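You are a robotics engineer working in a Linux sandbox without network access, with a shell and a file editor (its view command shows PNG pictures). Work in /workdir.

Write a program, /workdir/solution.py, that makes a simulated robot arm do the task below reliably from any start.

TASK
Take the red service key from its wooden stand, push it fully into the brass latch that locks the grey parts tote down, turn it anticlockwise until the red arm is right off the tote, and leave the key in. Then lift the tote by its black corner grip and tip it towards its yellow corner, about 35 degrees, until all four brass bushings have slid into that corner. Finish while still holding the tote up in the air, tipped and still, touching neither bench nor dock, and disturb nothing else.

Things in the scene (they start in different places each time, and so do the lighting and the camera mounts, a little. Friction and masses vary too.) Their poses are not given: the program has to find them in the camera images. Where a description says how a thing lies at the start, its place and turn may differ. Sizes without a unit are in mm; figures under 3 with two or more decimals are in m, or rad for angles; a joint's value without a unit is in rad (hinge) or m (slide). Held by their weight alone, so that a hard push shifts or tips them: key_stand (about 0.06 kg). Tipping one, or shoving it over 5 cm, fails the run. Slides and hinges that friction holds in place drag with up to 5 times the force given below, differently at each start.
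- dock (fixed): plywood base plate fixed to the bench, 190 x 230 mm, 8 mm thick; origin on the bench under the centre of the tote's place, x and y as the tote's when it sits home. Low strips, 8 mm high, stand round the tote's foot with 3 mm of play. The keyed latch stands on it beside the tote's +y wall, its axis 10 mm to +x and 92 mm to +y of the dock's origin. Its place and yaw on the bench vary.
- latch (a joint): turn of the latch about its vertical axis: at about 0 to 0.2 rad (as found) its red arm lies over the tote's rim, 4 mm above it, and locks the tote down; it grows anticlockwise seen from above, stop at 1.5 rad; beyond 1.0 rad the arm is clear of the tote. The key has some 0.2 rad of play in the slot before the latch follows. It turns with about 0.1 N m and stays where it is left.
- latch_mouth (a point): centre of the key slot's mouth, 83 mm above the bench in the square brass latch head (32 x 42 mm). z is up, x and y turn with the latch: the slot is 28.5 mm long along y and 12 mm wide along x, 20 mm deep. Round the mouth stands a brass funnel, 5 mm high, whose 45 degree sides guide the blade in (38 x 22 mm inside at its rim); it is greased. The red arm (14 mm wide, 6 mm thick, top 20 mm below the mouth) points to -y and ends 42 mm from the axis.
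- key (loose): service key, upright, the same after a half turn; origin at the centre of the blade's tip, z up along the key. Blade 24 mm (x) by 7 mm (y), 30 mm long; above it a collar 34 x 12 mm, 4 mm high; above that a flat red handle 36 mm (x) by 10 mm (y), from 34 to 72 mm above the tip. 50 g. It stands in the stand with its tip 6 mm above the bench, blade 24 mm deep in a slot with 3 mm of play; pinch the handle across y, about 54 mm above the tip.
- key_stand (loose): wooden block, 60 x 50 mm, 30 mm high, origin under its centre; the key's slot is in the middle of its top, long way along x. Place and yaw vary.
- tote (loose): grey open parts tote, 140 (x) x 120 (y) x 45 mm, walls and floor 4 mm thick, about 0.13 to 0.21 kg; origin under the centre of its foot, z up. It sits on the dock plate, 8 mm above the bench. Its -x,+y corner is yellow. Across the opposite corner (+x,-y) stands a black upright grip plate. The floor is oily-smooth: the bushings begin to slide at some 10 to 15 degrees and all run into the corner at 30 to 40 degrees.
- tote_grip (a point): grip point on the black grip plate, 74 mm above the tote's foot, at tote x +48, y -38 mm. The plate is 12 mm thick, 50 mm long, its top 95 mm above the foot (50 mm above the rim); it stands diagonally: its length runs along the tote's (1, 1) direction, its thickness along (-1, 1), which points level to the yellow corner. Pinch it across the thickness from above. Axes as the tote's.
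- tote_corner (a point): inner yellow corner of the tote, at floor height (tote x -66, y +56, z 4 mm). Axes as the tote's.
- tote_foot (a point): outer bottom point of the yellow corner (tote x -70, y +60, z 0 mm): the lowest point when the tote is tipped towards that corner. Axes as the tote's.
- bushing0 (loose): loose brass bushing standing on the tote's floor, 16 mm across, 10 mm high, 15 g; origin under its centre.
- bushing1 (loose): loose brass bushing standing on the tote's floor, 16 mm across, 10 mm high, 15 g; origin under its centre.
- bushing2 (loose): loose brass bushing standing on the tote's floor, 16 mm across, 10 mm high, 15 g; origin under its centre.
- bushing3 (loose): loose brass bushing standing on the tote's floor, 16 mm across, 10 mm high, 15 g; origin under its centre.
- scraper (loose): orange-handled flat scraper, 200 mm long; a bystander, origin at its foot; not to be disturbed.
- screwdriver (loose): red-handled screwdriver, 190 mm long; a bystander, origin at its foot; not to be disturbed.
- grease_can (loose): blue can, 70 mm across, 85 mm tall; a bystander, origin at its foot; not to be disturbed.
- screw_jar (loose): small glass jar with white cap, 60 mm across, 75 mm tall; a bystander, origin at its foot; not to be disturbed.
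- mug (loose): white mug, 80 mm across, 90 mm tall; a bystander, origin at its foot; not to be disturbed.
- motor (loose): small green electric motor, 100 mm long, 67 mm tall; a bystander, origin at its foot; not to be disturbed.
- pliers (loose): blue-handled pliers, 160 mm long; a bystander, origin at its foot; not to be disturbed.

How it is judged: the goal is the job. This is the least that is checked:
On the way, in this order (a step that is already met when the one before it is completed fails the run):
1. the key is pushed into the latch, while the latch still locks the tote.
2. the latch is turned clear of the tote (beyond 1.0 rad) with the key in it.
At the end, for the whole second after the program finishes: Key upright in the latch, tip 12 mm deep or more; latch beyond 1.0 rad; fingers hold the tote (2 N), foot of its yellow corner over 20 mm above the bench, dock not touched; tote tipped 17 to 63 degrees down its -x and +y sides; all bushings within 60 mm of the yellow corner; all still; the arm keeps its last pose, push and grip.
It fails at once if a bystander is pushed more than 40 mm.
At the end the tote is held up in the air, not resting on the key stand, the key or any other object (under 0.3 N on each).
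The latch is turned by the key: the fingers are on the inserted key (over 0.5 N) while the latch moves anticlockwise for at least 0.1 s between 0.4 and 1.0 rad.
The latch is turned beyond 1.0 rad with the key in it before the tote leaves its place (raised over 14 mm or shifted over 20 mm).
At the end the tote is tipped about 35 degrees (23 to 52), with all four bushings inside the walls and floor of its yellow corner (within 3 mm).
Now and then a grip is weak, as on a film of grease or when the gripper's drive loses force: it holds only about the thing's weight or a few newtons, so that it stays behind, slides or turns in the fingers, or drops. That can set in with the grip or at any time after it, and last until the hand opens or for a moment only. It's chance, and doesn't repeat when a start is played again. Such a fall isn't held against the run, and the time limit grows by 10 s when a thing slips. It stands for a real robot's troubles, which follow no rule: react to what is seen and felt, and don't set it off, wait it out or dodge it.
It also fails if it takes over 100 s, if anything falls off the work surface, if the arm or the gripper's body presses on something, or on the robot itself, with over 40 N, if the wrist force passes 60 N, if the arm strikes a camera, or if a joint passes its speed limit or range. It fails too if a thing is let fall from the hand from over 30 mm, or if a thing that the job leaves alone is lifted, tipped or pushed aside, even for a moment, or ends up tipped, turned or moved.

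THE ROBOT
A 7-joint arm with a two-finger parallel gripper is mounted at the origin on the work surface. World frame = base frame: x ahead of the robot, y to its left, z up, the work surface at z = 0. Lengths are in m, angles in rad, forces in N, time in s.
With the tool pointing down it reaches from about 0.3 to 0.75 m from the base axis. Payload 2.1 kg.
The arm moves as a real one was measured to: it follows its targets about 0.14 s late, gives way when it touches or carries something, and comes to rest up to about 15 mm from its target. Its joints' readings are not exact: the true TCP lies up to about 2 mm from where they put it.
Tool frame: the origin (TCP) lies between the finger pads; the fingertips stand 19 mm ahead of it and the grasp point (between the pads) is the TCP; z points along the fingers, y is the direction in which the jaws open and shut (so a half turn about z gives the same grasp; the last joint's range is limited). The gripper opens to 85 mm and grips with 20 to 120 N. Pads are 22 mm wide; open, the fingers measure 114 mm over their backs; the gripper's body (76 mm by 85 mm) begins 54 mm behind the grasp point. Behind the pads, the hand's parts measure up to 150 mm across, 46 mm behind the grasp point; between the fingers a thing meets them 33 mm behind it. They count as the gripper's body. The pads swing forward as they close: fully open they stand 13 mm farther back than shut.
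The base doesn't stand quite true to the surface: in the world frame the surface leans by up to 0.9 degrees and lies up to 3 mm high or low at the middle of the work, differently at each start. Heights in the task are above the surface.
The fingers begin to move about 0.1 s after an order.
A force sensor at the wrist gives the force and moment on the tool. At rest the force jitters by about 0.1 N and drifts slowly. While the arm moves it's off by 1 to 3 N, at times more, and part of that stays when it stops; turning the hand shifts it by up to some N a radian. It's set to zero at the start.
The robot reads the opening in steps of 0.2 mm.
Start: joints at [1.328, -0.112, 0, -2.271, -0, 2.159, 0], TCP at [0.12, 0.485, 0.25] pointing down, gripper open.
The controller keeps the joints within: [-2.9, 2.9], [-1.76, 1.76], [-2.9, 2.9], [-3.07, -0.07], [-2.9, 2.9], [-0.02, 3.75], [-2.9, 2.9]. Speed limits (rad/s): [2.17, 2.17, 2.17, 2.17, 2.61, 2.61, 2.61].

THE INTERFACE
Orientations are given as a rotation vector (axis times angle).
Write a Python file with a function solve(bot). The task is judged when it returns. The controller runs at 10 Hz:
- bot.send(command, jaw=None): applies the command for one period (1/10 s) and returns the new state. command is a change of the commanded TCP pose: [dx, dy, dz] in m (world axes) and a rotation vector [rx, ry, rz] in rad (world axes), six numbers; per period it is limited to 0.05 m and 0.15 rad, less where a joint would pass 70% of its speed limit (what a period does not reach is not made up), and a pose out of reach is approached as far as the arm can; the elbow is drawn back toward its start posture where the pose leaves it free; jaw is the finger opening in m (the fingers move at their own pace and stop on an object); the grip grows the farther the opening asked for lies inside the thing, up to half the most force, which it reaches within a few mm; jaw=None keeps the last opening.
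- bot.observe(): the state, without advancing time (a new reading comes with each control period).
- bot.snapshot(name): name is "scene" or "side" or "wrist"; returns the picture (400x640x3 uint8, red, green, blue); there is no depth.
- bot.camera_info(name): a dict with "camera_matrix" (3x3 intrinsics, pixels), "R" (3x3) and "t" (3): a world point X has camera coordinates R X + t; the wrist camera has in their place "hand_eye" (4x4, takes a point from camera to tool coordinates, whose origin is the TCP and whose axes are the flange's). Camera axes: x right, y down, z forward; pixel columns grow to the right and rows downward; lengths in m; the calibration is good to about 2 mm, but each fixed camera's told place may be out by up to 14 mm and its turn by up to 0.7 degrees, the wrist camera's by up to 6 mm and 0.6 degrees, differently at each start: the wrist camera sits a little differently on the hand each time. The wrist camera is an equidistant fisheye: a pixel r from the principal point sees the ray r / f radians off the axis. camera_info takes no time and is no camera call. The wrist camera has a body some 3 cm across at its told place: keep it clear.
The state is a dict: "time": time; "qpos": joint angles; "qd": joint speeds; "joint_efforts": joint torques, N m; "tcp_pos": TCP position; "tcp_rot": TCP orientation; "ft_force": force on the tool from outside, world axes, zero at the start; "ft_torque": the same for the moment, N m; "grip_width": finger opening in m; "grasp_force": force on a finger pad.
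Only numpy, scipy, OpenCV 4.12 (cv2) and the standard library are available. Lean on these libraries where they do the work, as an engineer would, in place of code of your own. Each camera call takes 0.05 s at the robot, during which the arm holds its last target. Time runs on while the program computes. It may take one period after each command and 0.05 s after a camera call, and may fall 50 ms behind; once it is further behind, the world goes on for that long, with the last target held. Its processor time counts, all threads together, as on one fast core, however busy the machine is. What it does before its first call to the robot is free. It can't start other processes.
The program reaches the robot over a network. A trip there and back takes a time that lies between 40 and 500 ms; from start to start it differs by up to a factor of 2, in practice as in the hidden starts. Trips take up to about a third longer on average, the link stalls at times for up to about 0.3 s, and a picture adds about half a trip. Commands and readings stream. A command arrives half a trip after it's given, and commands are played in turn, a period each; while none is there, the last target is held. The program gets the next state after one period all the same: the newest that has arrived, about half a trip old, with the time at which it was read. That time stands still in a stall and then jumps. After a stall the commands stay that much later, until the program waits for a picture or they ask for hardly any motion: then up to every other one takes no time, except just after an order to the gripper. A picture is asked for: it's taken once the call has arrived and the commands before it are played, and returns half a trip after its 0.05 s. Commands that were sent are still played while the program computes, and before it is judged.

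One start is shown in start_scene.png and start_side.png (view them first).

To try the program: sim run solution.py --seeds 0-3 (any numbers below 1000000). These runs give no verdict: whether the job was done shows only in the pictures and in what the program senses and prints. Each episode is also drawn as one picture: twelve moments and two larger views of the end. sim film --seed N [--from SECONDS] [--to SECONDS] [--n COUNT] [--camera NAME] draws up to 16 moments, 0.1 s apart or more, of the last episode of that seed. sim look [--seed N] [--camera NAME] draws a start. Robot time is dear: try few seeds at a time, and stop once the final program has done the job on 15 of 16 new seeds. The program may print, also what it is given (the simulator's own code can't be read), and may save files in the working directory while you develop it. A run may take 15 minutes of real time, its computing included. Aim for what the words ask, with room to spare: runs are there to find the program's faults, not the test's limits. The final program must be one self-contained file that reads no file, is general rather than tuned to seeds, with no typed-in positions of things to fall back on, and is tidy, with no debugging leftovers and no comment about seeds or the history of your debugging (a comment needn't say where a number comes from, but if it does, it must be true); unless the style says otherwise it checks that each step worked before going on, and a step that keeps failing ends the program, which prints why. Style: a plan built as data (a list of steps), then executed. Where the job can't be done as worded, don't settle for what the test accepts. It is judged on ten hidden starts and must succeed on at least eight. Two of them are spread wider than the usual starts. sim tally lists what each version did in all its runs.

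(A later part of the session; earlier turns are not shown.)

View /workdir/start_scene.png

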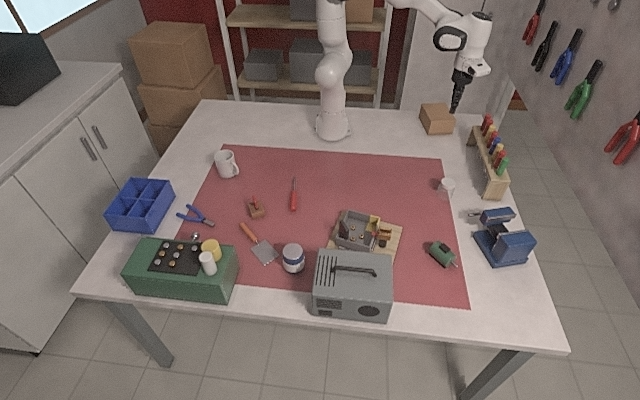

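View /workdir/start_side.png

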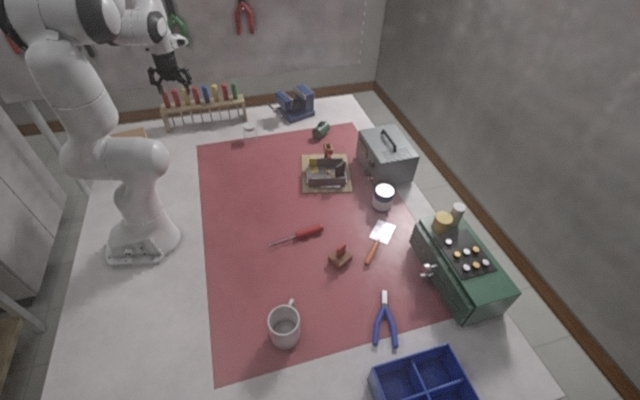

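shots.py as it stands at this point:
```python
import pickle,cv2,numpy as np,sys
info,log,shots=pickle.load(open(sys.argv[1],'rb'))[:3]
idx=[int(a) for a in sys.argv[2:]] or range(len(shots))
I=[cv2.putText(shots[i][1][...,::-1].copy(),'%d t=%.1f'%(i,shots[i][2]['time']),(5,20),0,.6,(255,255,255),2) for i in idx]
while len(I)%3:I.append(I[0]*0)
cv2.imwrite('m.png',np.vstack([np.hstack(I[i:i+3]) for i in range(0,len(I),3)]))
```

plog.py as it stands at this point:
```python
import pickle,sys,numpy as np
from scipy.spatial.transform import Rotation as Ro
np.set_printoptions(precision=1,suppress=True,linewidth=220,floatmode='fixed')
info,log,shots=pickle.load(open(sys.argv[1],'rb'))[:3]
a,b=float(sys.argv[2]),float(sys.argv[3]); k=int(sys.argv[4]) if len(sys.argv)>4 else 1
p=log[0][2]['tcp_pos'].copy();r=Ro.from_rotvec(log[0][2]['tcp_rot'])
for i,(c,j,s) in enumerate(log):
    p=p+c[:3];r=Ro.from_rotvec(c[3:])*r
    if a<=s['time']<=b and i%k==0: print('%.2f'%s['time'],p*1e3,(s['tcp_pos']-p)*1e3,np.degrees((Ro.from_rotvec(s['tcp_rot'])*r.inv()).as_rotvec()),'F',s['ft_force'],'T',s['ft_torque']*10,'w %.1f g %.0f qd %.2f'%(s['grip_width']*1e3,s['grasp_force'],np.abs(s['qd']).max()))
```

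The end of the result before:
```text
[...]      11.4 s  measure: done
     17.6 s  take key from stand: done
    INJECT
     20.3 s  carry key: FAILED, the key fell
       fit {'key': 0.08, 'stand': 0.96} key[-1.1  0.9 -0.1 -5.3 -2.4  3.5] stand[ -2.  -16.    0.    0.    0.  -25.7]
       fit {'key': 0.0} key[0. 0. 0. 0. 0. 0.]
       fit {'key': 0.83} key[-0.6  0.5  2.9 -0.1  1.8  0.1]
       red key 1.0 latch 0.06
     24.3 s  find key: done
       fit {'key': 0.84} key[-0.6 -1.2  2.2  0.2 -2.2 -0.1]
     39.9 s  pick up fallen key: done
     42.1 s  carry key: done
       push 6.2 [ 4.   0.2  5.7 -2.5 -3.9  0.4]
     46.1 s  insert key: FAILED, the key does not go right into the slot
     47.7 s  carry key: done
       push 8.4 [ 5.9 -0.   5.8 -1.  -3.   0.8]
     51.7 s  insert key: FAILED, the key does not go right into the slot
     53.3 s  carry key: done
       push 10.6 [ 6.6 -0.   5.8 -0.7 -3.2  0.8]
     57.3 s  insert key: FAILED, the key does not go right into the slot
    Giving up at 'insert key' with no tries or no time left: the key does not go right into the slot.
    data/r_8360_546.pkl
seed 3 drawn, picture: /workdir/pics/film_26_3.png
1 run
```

```bash
cd /workdir; python3 shots.py data/r_8360_546.pkl 3 4; cp m.png m2.png; sim film --seed 3 --from 28 --to 46 --n 16 --camera wrist; sim film --seed 3 --from 28 --to 46 --n 12 --camera side; python3 plog.py data/r_8360_546.pkl 24 46.5 3 | cut -c1-160; python3 -c "
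import pickle,numpy as np
l=pickle.load(open('data/r_8360_546.pkl','rb'))[1]
for c,j,s in l[::6]:
  if 24<s['time']<46:print(round(s['time'],1),s['qpos'].round(2),np.abs(s['qd']).max().round(2))"
```

View /workdir/m2.png

```text
picture: /workdir/pics/part_0_3.png
picture: /workdir/pics/part_1_3.png
24.61 [506.3  31.0 304.5] [ 3.3  5.0 -0.0] [ 0.7 -0.1 -3.8] F [-0.2 -0.1 -0.3] T [0.4 0.9 0.0] w 85.0 g 0 qd 0.00
24.94 [498.7  20.1 282.5] [10.6 14.2 21.5] [  0.6   0.1 -12.9] F [ 0.1 -0.2  0.3] T [ 0.5  0.6 -0.2] w 85.0 g 0 qd 0.36
25.23 [487.4   3.7 249.6] [16.1 20.8 38.7] [  0.5   0.7 -20.6] F [ 0.9  0.4 -0.6] T [ 0.3  0.3 -0.1] w 85.0 g 0 qd 0.89
25.53 [476.1 -12.7 216.6] [16.6 20.3 38.9] [  0.5   0.8 -22.0] F [ 0.7 -1.0 -0.5] T [0.0 0.6 0.0] w 85.0 g 0 qd 0.91
25.85 [464.7 -29.1 183.7] [15.4 20.7 41.1] [  0.5   0.6 -22.2] F [ 1.1 -1.3  0.8] T [-0.2  0.3 -0.1] w 85.0 g 0 qd 1.09
26.15 [455.3 -42.8 156.2] [12.3 18.6 36.7] [  0.5   0.4 -19.4] F [1.5 1.0 0.1] T [-0.2 -0.1 -0.0] w 85.0 g 0 qd 1.11
26.44 [451.5 -48.2 145.2] [ 5.6 11.1 18.0] [  0.5   0.4 -10.1] F [ 0.6  0.3 -0.8] T [-0.5 -0.1  0.1] w 85.0 g 0 qd 0.79
26.74 [451.5 -48.2 145.2] [0.4 6.0 2.5] [ 0.5  0.4 -2.1] F [-0.2 -0.6 -0.7] T [-0.3 -0.2  0.0] w 85.0 g 0 qd 0.23
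27.05 [451.5 -48.2 145.2] [-0.0  4.6  1.2] [ 0.5  0.4 -0.8] F [ 0.3 -0.2 -0.3] T [-0.3 -0.4  0.0] w 85.0 g 0 qd 0.02
27.70 [451.3 -50.4 144.5] [0.2 6.3 2.0] [ 4.9  0.1 -1.0] F [ 0.0 -0.4 -0.5] T [-0.1 -0.4 -0.1] w 85.0 g 0 qd 0.00
28.03 [450.8 -55.3 142.8] [0.5 7.6 3.8] [12.9 -0.4 -0.2] F [-0.3 -0.3 -1.1] T [ 0.4 -0.3  0.2] w 85.0 g 0 qd 0.55
28.31 [450.3 -60.7 140.9] [1.3 9.0 4.8] [15.9 -1.0 -0.1] F [-0.1  0.3 -0.5] T [ 3.3 -0.6  0.2] w 85.0 g 0 qd 0.93
28.57 [449.8 -66.0 139.0] [-4.6 10.7  2.4] [17.5 -1.0 -0.2] F [ 0.7  0.7 -1.1] T [ 6.6 -0.5  0.1] w 85.0 g 0 qd 0.80
28.89 [449.5 -69.2 137.9] [-8.3  4.1  2.1] [12.8 -0.4 -0.2] F [ 0.0  0.5 -1.0] T [ 9.7 -0.7  0.2] w 85.0 g 0 qd 0.60
29.23 [449.4 -69.6 105.3] [-7.8  1.9 31.5] [4.0 0.4 0.1] F [-0.3 -0.1 -1.1] T [12.4 -0.7  0.2] w 85.0 g 0 qd 0.26
29.52 [449.4 -69.6  72.8] [-6.3  1.7 53.9] [1.3 0.4 0.3] F [-0.8 -0.6  1.0] T [12.0 -0.7  0.2] w 68.1 g 0 qd 0.30
29.80 [449.4 -69.6  72.8] [-9.8  0.2  8.2] [1.0 0.8 0.0] F [-0.3  0.5 -2.7] T [14.0 -0.7 -0.2] w 56.1 g 0 qd 0.39
30.12 [449.4 -69.6  72.8] [-5.9 -0.1 -3.0] [ 0.7  1.1 -0.2] F [ 0.5 -0.5 -0.0] T [13.4 -1.3  0.3] w 56.1 g 0 qd 0.08
30.40 [449.4 -69.6  72.8] [-4.3 -0.1 -1.9] [ 0.5  0.9 -0.0] F [-0.1 -0.6 -0.5] T [13.2 -0.9  0.2] w 56.1 g 0 qd 0.07
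30.73 [449.4 -69.6  72.8] [-3.4 -0.6 -1.5] [0.4 0.8 0.1] F [-0.1 -0.3 -0.5] T [13.5 -1.0  0.2] w 56.1 g 0 qd 0.06
31.02 [449.8 -69.5  71.4] [-3.0 -1.0  0.3] [0.3 0.7 0.2] F [-0.2  0.0 -0.4] T [13.4 -0.9  0.3] w 56.1 g 0 qd 0.05
31.32 [450.6 -69.1  59.0] [-3.2 -1.5 13.0] [0.3 0.8 0.3] F [-0.1 -0.3 -0.6] T [13.4 -0.8  0.1] w 56.1 g 0 qd 0.05
31.62 [451.2 -68.8  42.5] [-3.8 -0.9 25.1] [0.7 0.9 0.5] F [ 0.1 -0.0 -0.1] T [13.0 -0.9  0.3] w 56.1 g 0 qd 0.09
31.92 [452.4 -68.9  26.0] [-8.8  0.7 25.1] [ 1.3  1.2 -0.0] F [ 0.5  0.3 -1.9] T [13.2 -0.9  0.1] w 56.1 g 0 qd 0.16
32.22 [454.5 -69.5  17.8] [-10.1   1.4  16.7] [ 1.4  1.2 -0.3] F [-0.5 -0.1 -0.3] T [13.3 -0.8  0.2] w 56.1 g 0 qd 0.17
32.49 [454.5 -69.5  17.8] [-8.2  0.9  4.2] [ 1.1  1.2 -0.3] F [-0.0 -1.1 -0.9] T [13.5 -0.8  0.2] w 56.1 g 0 qd 0.11
32.81 [454.5 -69.5  17.8] [-6.0  0.5  0.9] [ 0.8  1.1 -0.2] F [-0.3 -0.1  0.1] T [13.3 -1.0  0.2] w 56.1 g 0 qd 0.05
33.12 [454.5 -69.5  17.8] [-4.8  0.2  1.6] [ 0.7  0.9 -0.0] F [-0.2  0.2 -0.0] T [13.3 -0.9  0.2] w 56.1 g 0 qd 0.04
33.43 [453.7 -69.6  16.1] [-3.1  0.1  3.8] [0.5 0.7 0.0] F [-0.0 -0.3 -0.6] T [13.5 -0.7  0.1] w 56.1 g 0 qd 0.04
33.72 [453.7 -69.6  16.1] [-2.5 -0.1  3.5] [0.5 0.7 0.2] F [ 0.2  0.2 -0.6] T [13.4 -0.7  0.2] w 56.1 g 0 qd 0.03
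34.00 [453.7 -69.6  16.1] [-2.6 -0.4  2.0] [0.5 0.7 0.3] F [ 0.0 -0.1 -0.5] T [13.5 -0.5  0.3] w 56.1 g 0 qd 0.03
34.33 [453.7 -69.6  16.1] [-2.0 -0.6  2.2] [0.4 0.6 0.4] F [ 0.3 -0.0 -0.8] T [13.6 -0.8  0.2] w 56.1 g 0 qd 0.03
34.63 [453.7 -69.6  16.1] [-1.5 -0.9  2.3] [0.3 0.5 0.5] F [ 0.7 -0.1 -0.7] T [13.0 -2.1  1.7] w 36.6 g 1 qd 0.03
34.92 [453.7 -69.6  16.1] [-0.9 -0.9  2.7] [0.2 0.4 0.6] F [ 0.0  0.1 -0.3] T [13.2 -0.2 -0.1] w 33.3 g 59 qd 0.02
35.23 [453.4 -69.6  31.0] [ -0.1  -1.2 -12.2] [0.1 0.3 0.6] F [-0.1 -0.1 -0.4] T [13.2 -0.1 -0.1] w 33.3 g 59 qd 0.02
35.52 [452.0 -69.6  85.6] [  1.5  -1.5 -66.4] [-0.2  0.0  0.6] F [-0.4 -0.2 -1.6] T [14.8 -0.4  0.1] w 33.3 g 59 qd 0.03
35.83 [450.6 -69.6 145.3] [  9.9  -2.1 -96.0] [-0.9 -0.6  0.0] F [ 0.3 -0.3 -1.2] T [15.3 -0.6  0.1] w 33.3 g 59 qd 0.45
36.11 [449.5 -69.6 190.0] [ 16.7  -2.9 -77.0] [-1.2 -0.9 -0.1] F [ 0.0  0.8 -0.6] T [14.7 -0.7  0.4] w 33.3 g 59 qd 0.55
36.42 [449.4 -69.6 195.0] [ 12.8  -2.3 -21.3] [-3.1 -0.6 -0.2] F [-0.4 -0.7 -0.3] T [13.9 -0.6  0.2] w 33.3 g 59 qd 0.34
36.72 [449.4 -69.6 195.0] [ 8.9  1.0 -3.9] [-11.1  -0.1  -0.1] F [-0.5  0.2 -0.7] T [14.4 -0.6 -0.1] w 33.3 g 59 qd 0.12
36.95 [449.4 -69.6 195.0] [ 7.6  2.7 -7.7] [-18.3   1.1  -0.3] F [ 0.5  0.1 -1.3] T [13.5 -0.9  0.2] w 33.3 g 59 qd 0.37
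37.32 [449.4 -69.6 195.0] [ 8.3 -0.8 -6.0] [-17.3   1.5  -0.5] F [1.0 0.2 0.1] T [ 8.6 -1.0  0.3] w 33.3 g 59 qd 0.47
37.62 [449.4 -69.6 195.0] [ 6.2  1.3 -6.3] [-15.9   1.8  -0.4] F [ 0.2 -0.4 -1.2] T [ 6.5 -0.8  0.2] w 33.3 g 59 qd 0.75
37.89 [449.4 -69.6 195.0] [ 5.1 -0.4 -6.0] [-8.1  1.7  0.6] F [ 0.3  0.1 -0.6] T [ 3.0 -0.8  0.0] w 33.3 g 59 qd 0.71
38.23 [449.4 -69.6 195.0] [ 4.0 -2.3 -5.8] [-1.6  1.4  8.7] F [-0.0 -0.9 -0.7] T [ 0.6 -0.6  0.1] w 33.3 g 59 qd 0.16
38.51 [449.4 -69.6 195.0] [ 3.7 -2.6 -5.5] [-0.6  1.3 21.7] F [ 0.2 -0.8 -0.5] T [ 0.3 -0.6  0.2] w 33.3 g 59 qd 0.36
38.82 [449.4 -69.6 195.0] [ 3.5 -1.8 -5.2] [-0.5  1.3 26.4] F [-0.6  0.2 -1.1] T [ 0.5 -0.5  0.1] w 33.3 g 59 qd 0.86
39.12 [449.4 -69.6 195.0] [ 3.3 -1.3 -4.9] [-0.4  1.2 26.8] F [ 0.3  0.1 -0.9] T [ 0.3 -0.3 -0.1] w 33.3 g 59 qd 0.92
39.43 [449.4 -69.6 195.0] [ 3.2 -1.2 -4.6] [-0.4  1.2 25.9] F [ 0.6 -1.9 -0.5] T [0.4 0.0 0.0] w 33.3 g 59 qd 0.93
39.72 [449.4 -69.6 195.0] [ 3.1 -1.0 -4.5] [-0.4  1.2 21.4] F [-1.2 -0.5 -1.2] T [0.5 0.2 0.0] w 33.3 g 59 qd 0.94
40.02 [450.3 -63.2 194.8] [ 2.1 -7.3 -4.2] [-0.6  1.9  9.2] F [-0.4 -0.7 -0.7] T [ 0.5  0.4 -0.1] w 33.3 g 59 qd 0.62
40.28 [458.3  -6.1 193.4] [ -5.9 -64.5  -2.8] [-1.2  9.1  1.7] F [-0.2 -0.3 -0.7] T [ 0.5  0.6 -0.1] w 33.3 g 59 qd 0.23
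40.62 [471.6  89.2 191.1] [  -8.6 -135.4   -4.0] [-1.7 17.3 -1.3] F [-1.4 -1.7 -0.8] T [-1.1  1.8 -0.2] w 33.3 g 59 qd 0.61
40.92 [484.9 184.5 188.8] [  -6.9 -147.7   -3.6] [-2.0 19.1 -1.8] F [0.2 0.2 0.2] T [-0.2  5.0 -0.2] w 33.3 g 59 qd 1.06
41.22 [495.6 260.7 186.9] [ -14.9 -121.7    2.9] [-1.6 16.6 -1.5] F [0.9 1.1 0.6] T [1.3 9.2 0.7] w 33.3 g 59 qd 1.72
41.47 [498.2 279.7 186.5] [-17.9 -98.4   5.2] [-1.7 12.9 -1.5] F [-0.6 -1.0 -0.6] T [-0.3 11.7  0.2] w 33.3 g 59 qd 1.50
41.78 [498.2 279.7 186.5] [ -6.8 -67.4   7.0] [ 0.0  8.7 -1.1] F [ 0.8 -0.2 -0.9] T [-0.3 11.7  0.6] w 33.3 g 59 qd 1.09
42.09 [498.2 279.7 186.5] [ -6.5 -61.5   5.5] [-1.1  7.8 -0.9] F [ 0.2 -0.6 -0.9] T [-0.8 12.5  0.1] w 33.3 g 59 qd 0.03
42.42 [498.2 279.7 176.5] [ -5.9 -60.8  16.1] [-0.6  7.8 -1.5] F [ 0.1 -0.1 -0.9] T [-0.8 12.7 -0.1] w 33.3 g 59 qd 0.09
42.71 [500.3 301.3 170.6] [ -7.4 -80.0  19.7] [-0.4 10.6 -2.2] F [-0.5 -0.6 -0.5] T [-0.9 12.6  0.1] w 33.3 g 59 qd 0.36
43.03 [502.0 321.7 159.0] [ -8.0 -88.2  26.5] [ 0.5 12.0 -2.2] F [-0.9 -1.3 -1.2] T [-1.4 12.7 -0.2] w 33.3 g 59 qd 0.57
43.33 [503.7 336.1 147.3] [-11.4 -82.6  28.9] [ 0.1 11.4 -1.2] F [-0.2 -0.7 -0.9] T [-1.2 13.4  0.0] w 33.3 g 59 qd 0.48
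43.62 [506.0 344.0 141.5] [-14.8 -77.6  21.7] [-0.9 10.2 -0.9] F [ 1.0 -0.5 -1.0] T [-1.4 14.4  0.1] w 33.3 g 59 qd 0.36
43.87 [506.0 344.0 138.7] [-13.0 -69.2  15.4] [-1.4  8.6 -1.1] F [-0.3 -0.2 -1.0] T [-1.1 14.5  0.1] w 33.3 g 59 qd 0.25
44.22 [506.0 344.0 131.7] [ -9.6 -65.4  17.2] [-1.9  7.5 -1.3] F [-0.4 -0.3 -0.9] T [-0.8 14.7  0.0] w 33.3 g 59 qd 0.04
44.52 [506.0 344.0 123.4] [ -9.4 -65.8  22.0] [-1.8  7.6 -1.3] F [-0.3 -0.1 -1.0] T [-1.0 14.7 -0.1] w 33.3 g 59 qd 0.08
44.77 [506.0 344.0 115.0] [ -8.3 -65.4  25.5] [-1.7  7.4 -1.3] F [ 0.7 -0.2 -0.2] T [-0.8 13.2 -0.1] w 33.3 g 59 qd 0.10
45.12 [506.0 344.0 107.1] [ -8.3 -65.7  23.1] [-1.8  7.4 -1.4] F [ 0.9 -0.6 -1.4] T [-0.7 13.0 -0.2] w 33.3 g 59 qd 0.09
45.43 [506.0 344.0 102.9] [ -8.0 -65.6  19.3] [-1.8  7.3 -1.4] F [-0.6 -0.7  4.0] T [-3.0  4.6 -2.2] w 33.3 g 59 qd 0.11
45.73 [506.0 344.0 102.5] [ -5.0 -64.7  19.7] [-1.5  6.7 -1.2] F [-1.2 -1.2  5.0] T [-1.8  5.5 -1.1] w 33.3 g 59 qd 0.04
46.02 [506.0 344.0 102.5] [ -3.9 -64.1  19.7] [-1.4  6.5 -1.2] F [-1.1 -1.0  5.4] T [-1.6  4.7 -1.1] w 33.3 g 60 qd 0.01
46.33 [504.5 331.2 121.0] [ -2.3 -51.2   1.2] [-1.4  4.7 -0.9] F [-1.2 -1.0  5.3] T [-1.8  4.9 -1.2] w 33.3 g 60 qd 0.00
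24.6 [ 0.03 -0.13  0.03 -2.15  0.02  2.02  0.07] 0.0
25.2 [ 0.04 -0.13  0.01 -2.19  0.02  2.05 -0.15] 0.89
25.9 [ 0.04 -0.13 -0.06 -2.36  0.01  2.22 -0.78] 1.09
26.4 [ 0.04 -0.09 -0.12 -2.5   0.01  2.4  -1.4 ] 0.79
27.1 [ 0.03 -0.07 -0.13 -2.52  0.01  2.45 -1.57] 0.02
28.0 [ 0.01 -0.07 -0.11 -2.52 -0.06  2.45 -1.54] 0.55
28.6 [ 0.01 -0.05 -0.   -2.52 -0.51  2.39 -1.12] 0.8
29.2 [ 0.08  0.07  0.07 -2.45 -0.87  2.14 -0.76] 0.26
29.8 [ 0.11  0.23  0.04 -2.42 -0.97  2.17 -0.61] 0.39
30.4 [ 0.16  0.27 -0.   -2.4  -0.97  2.18 -0.6 ] 0.07
31.0 [ 0.19  0.27 -0.04 -2.4  -0.97  2.18 -0.6 ] 0.05
31.6 [ 0.22  0.28 -0.07 -2.4  -0.97  2.2  -0.59] 0.09
32.2 [ 0.26  0.37 -0.11 -2.38 -0.99  2.25 -0.53] 0.17
32.8 [ 0.29  0.43 -0.14 -2.35 -1.    2.27 -0.51] 0.05
33.4 [ 0.32  0.43 -0.17 -2.35 -1.    2.28 -0.51] 0.04
34.0 [ 0.33  0.43 -0.19 -2.35 -1.    2.29 -0.51] 0.03
34.6 [ 0.35  0.43 -0.21 -2.35 -1.    2.29 -0.51] 0.03
35.2 [ 0.36  0.44 -0.22 -2.35 -1.    2.3  -0.51] 0.02
35.8 [ 0.38  0.37 -0.23 -2.35 -0.97  2.24 -0.56] 0.45
36.4 [ 0.39  0.07 -0.21 -2.38 -0.87  2.03 -0.77] 0.34
37.0 [ 0.36 -0.   -0.2  -2.4  -0.8   2.05 -0.85] 0.37
37.6 [ 0.24 -0.11 -0.26 -2.45 -0.45  2.26 -1.23] 0.75
38.2 [ 0.18 -0.14 -0.32 -2.46 -0.1   2.31 -1.59] 0.16
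38.8 [ 0.11 -0.14 -0.26 -2.46 -0.07  2.31 -1.37] 0.86
39.4 [ 0.01 -0.14 -0.16 -2.46 -0.05  2.31 -0.8 ] 0.93
40.0 [-0.05 -0.14 -0.1  -2.47 -0.03  2.31 -0.29] 0.62
40.6 [-0.07 -0.15 -0.03 -2.51 -0.    2.41 -0.13] 0.61
41.2 [-0.02 -0.19  0.31 -2.71 -0.16  2.97  0.37] 1.72
41.8 [-0.76 -0.21  1.11 -2.67 -0.66  3.19  0.98] 1.09
42.4 [-0.86 -0.25  1.23 -2.66 -0.64  3.21  1.  ] 0.09
43.0 [-1.03 -0.29  1.43 -2.66 -0.55  3.28  0.98] 0.57
43.6 [-1.19 -0.51  1.71 -2.66 -0.41  3.43  1.02] 0.36
44.2 [-1.24 -0.64  1.8  -2.63 -0.35  3.48  1.07] 0.04
44.8 [-1.27 -0.66  1.83 -2.62 -0.35  3.51  1.09] 0.1
45.4 [-1.32 -0.72  1.89 -2.61 -0.34  3.55  1.12] 0.11
```

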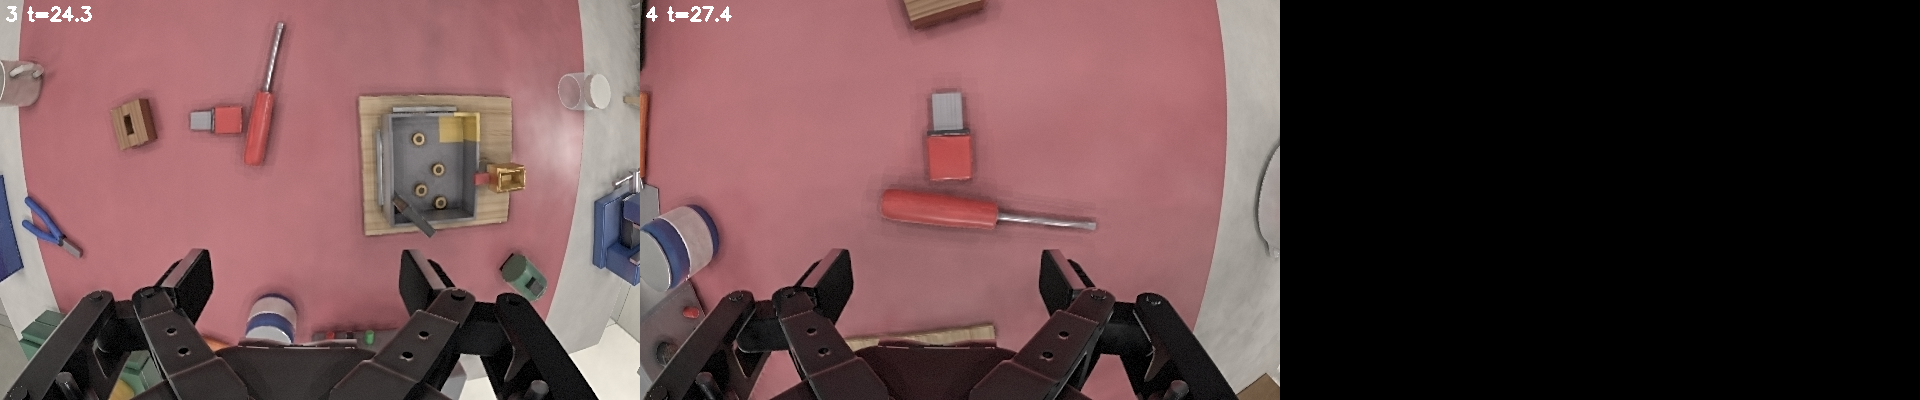

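View /workdir/pics/part_0_3.png

View /workdir/pics/part_1_3.png

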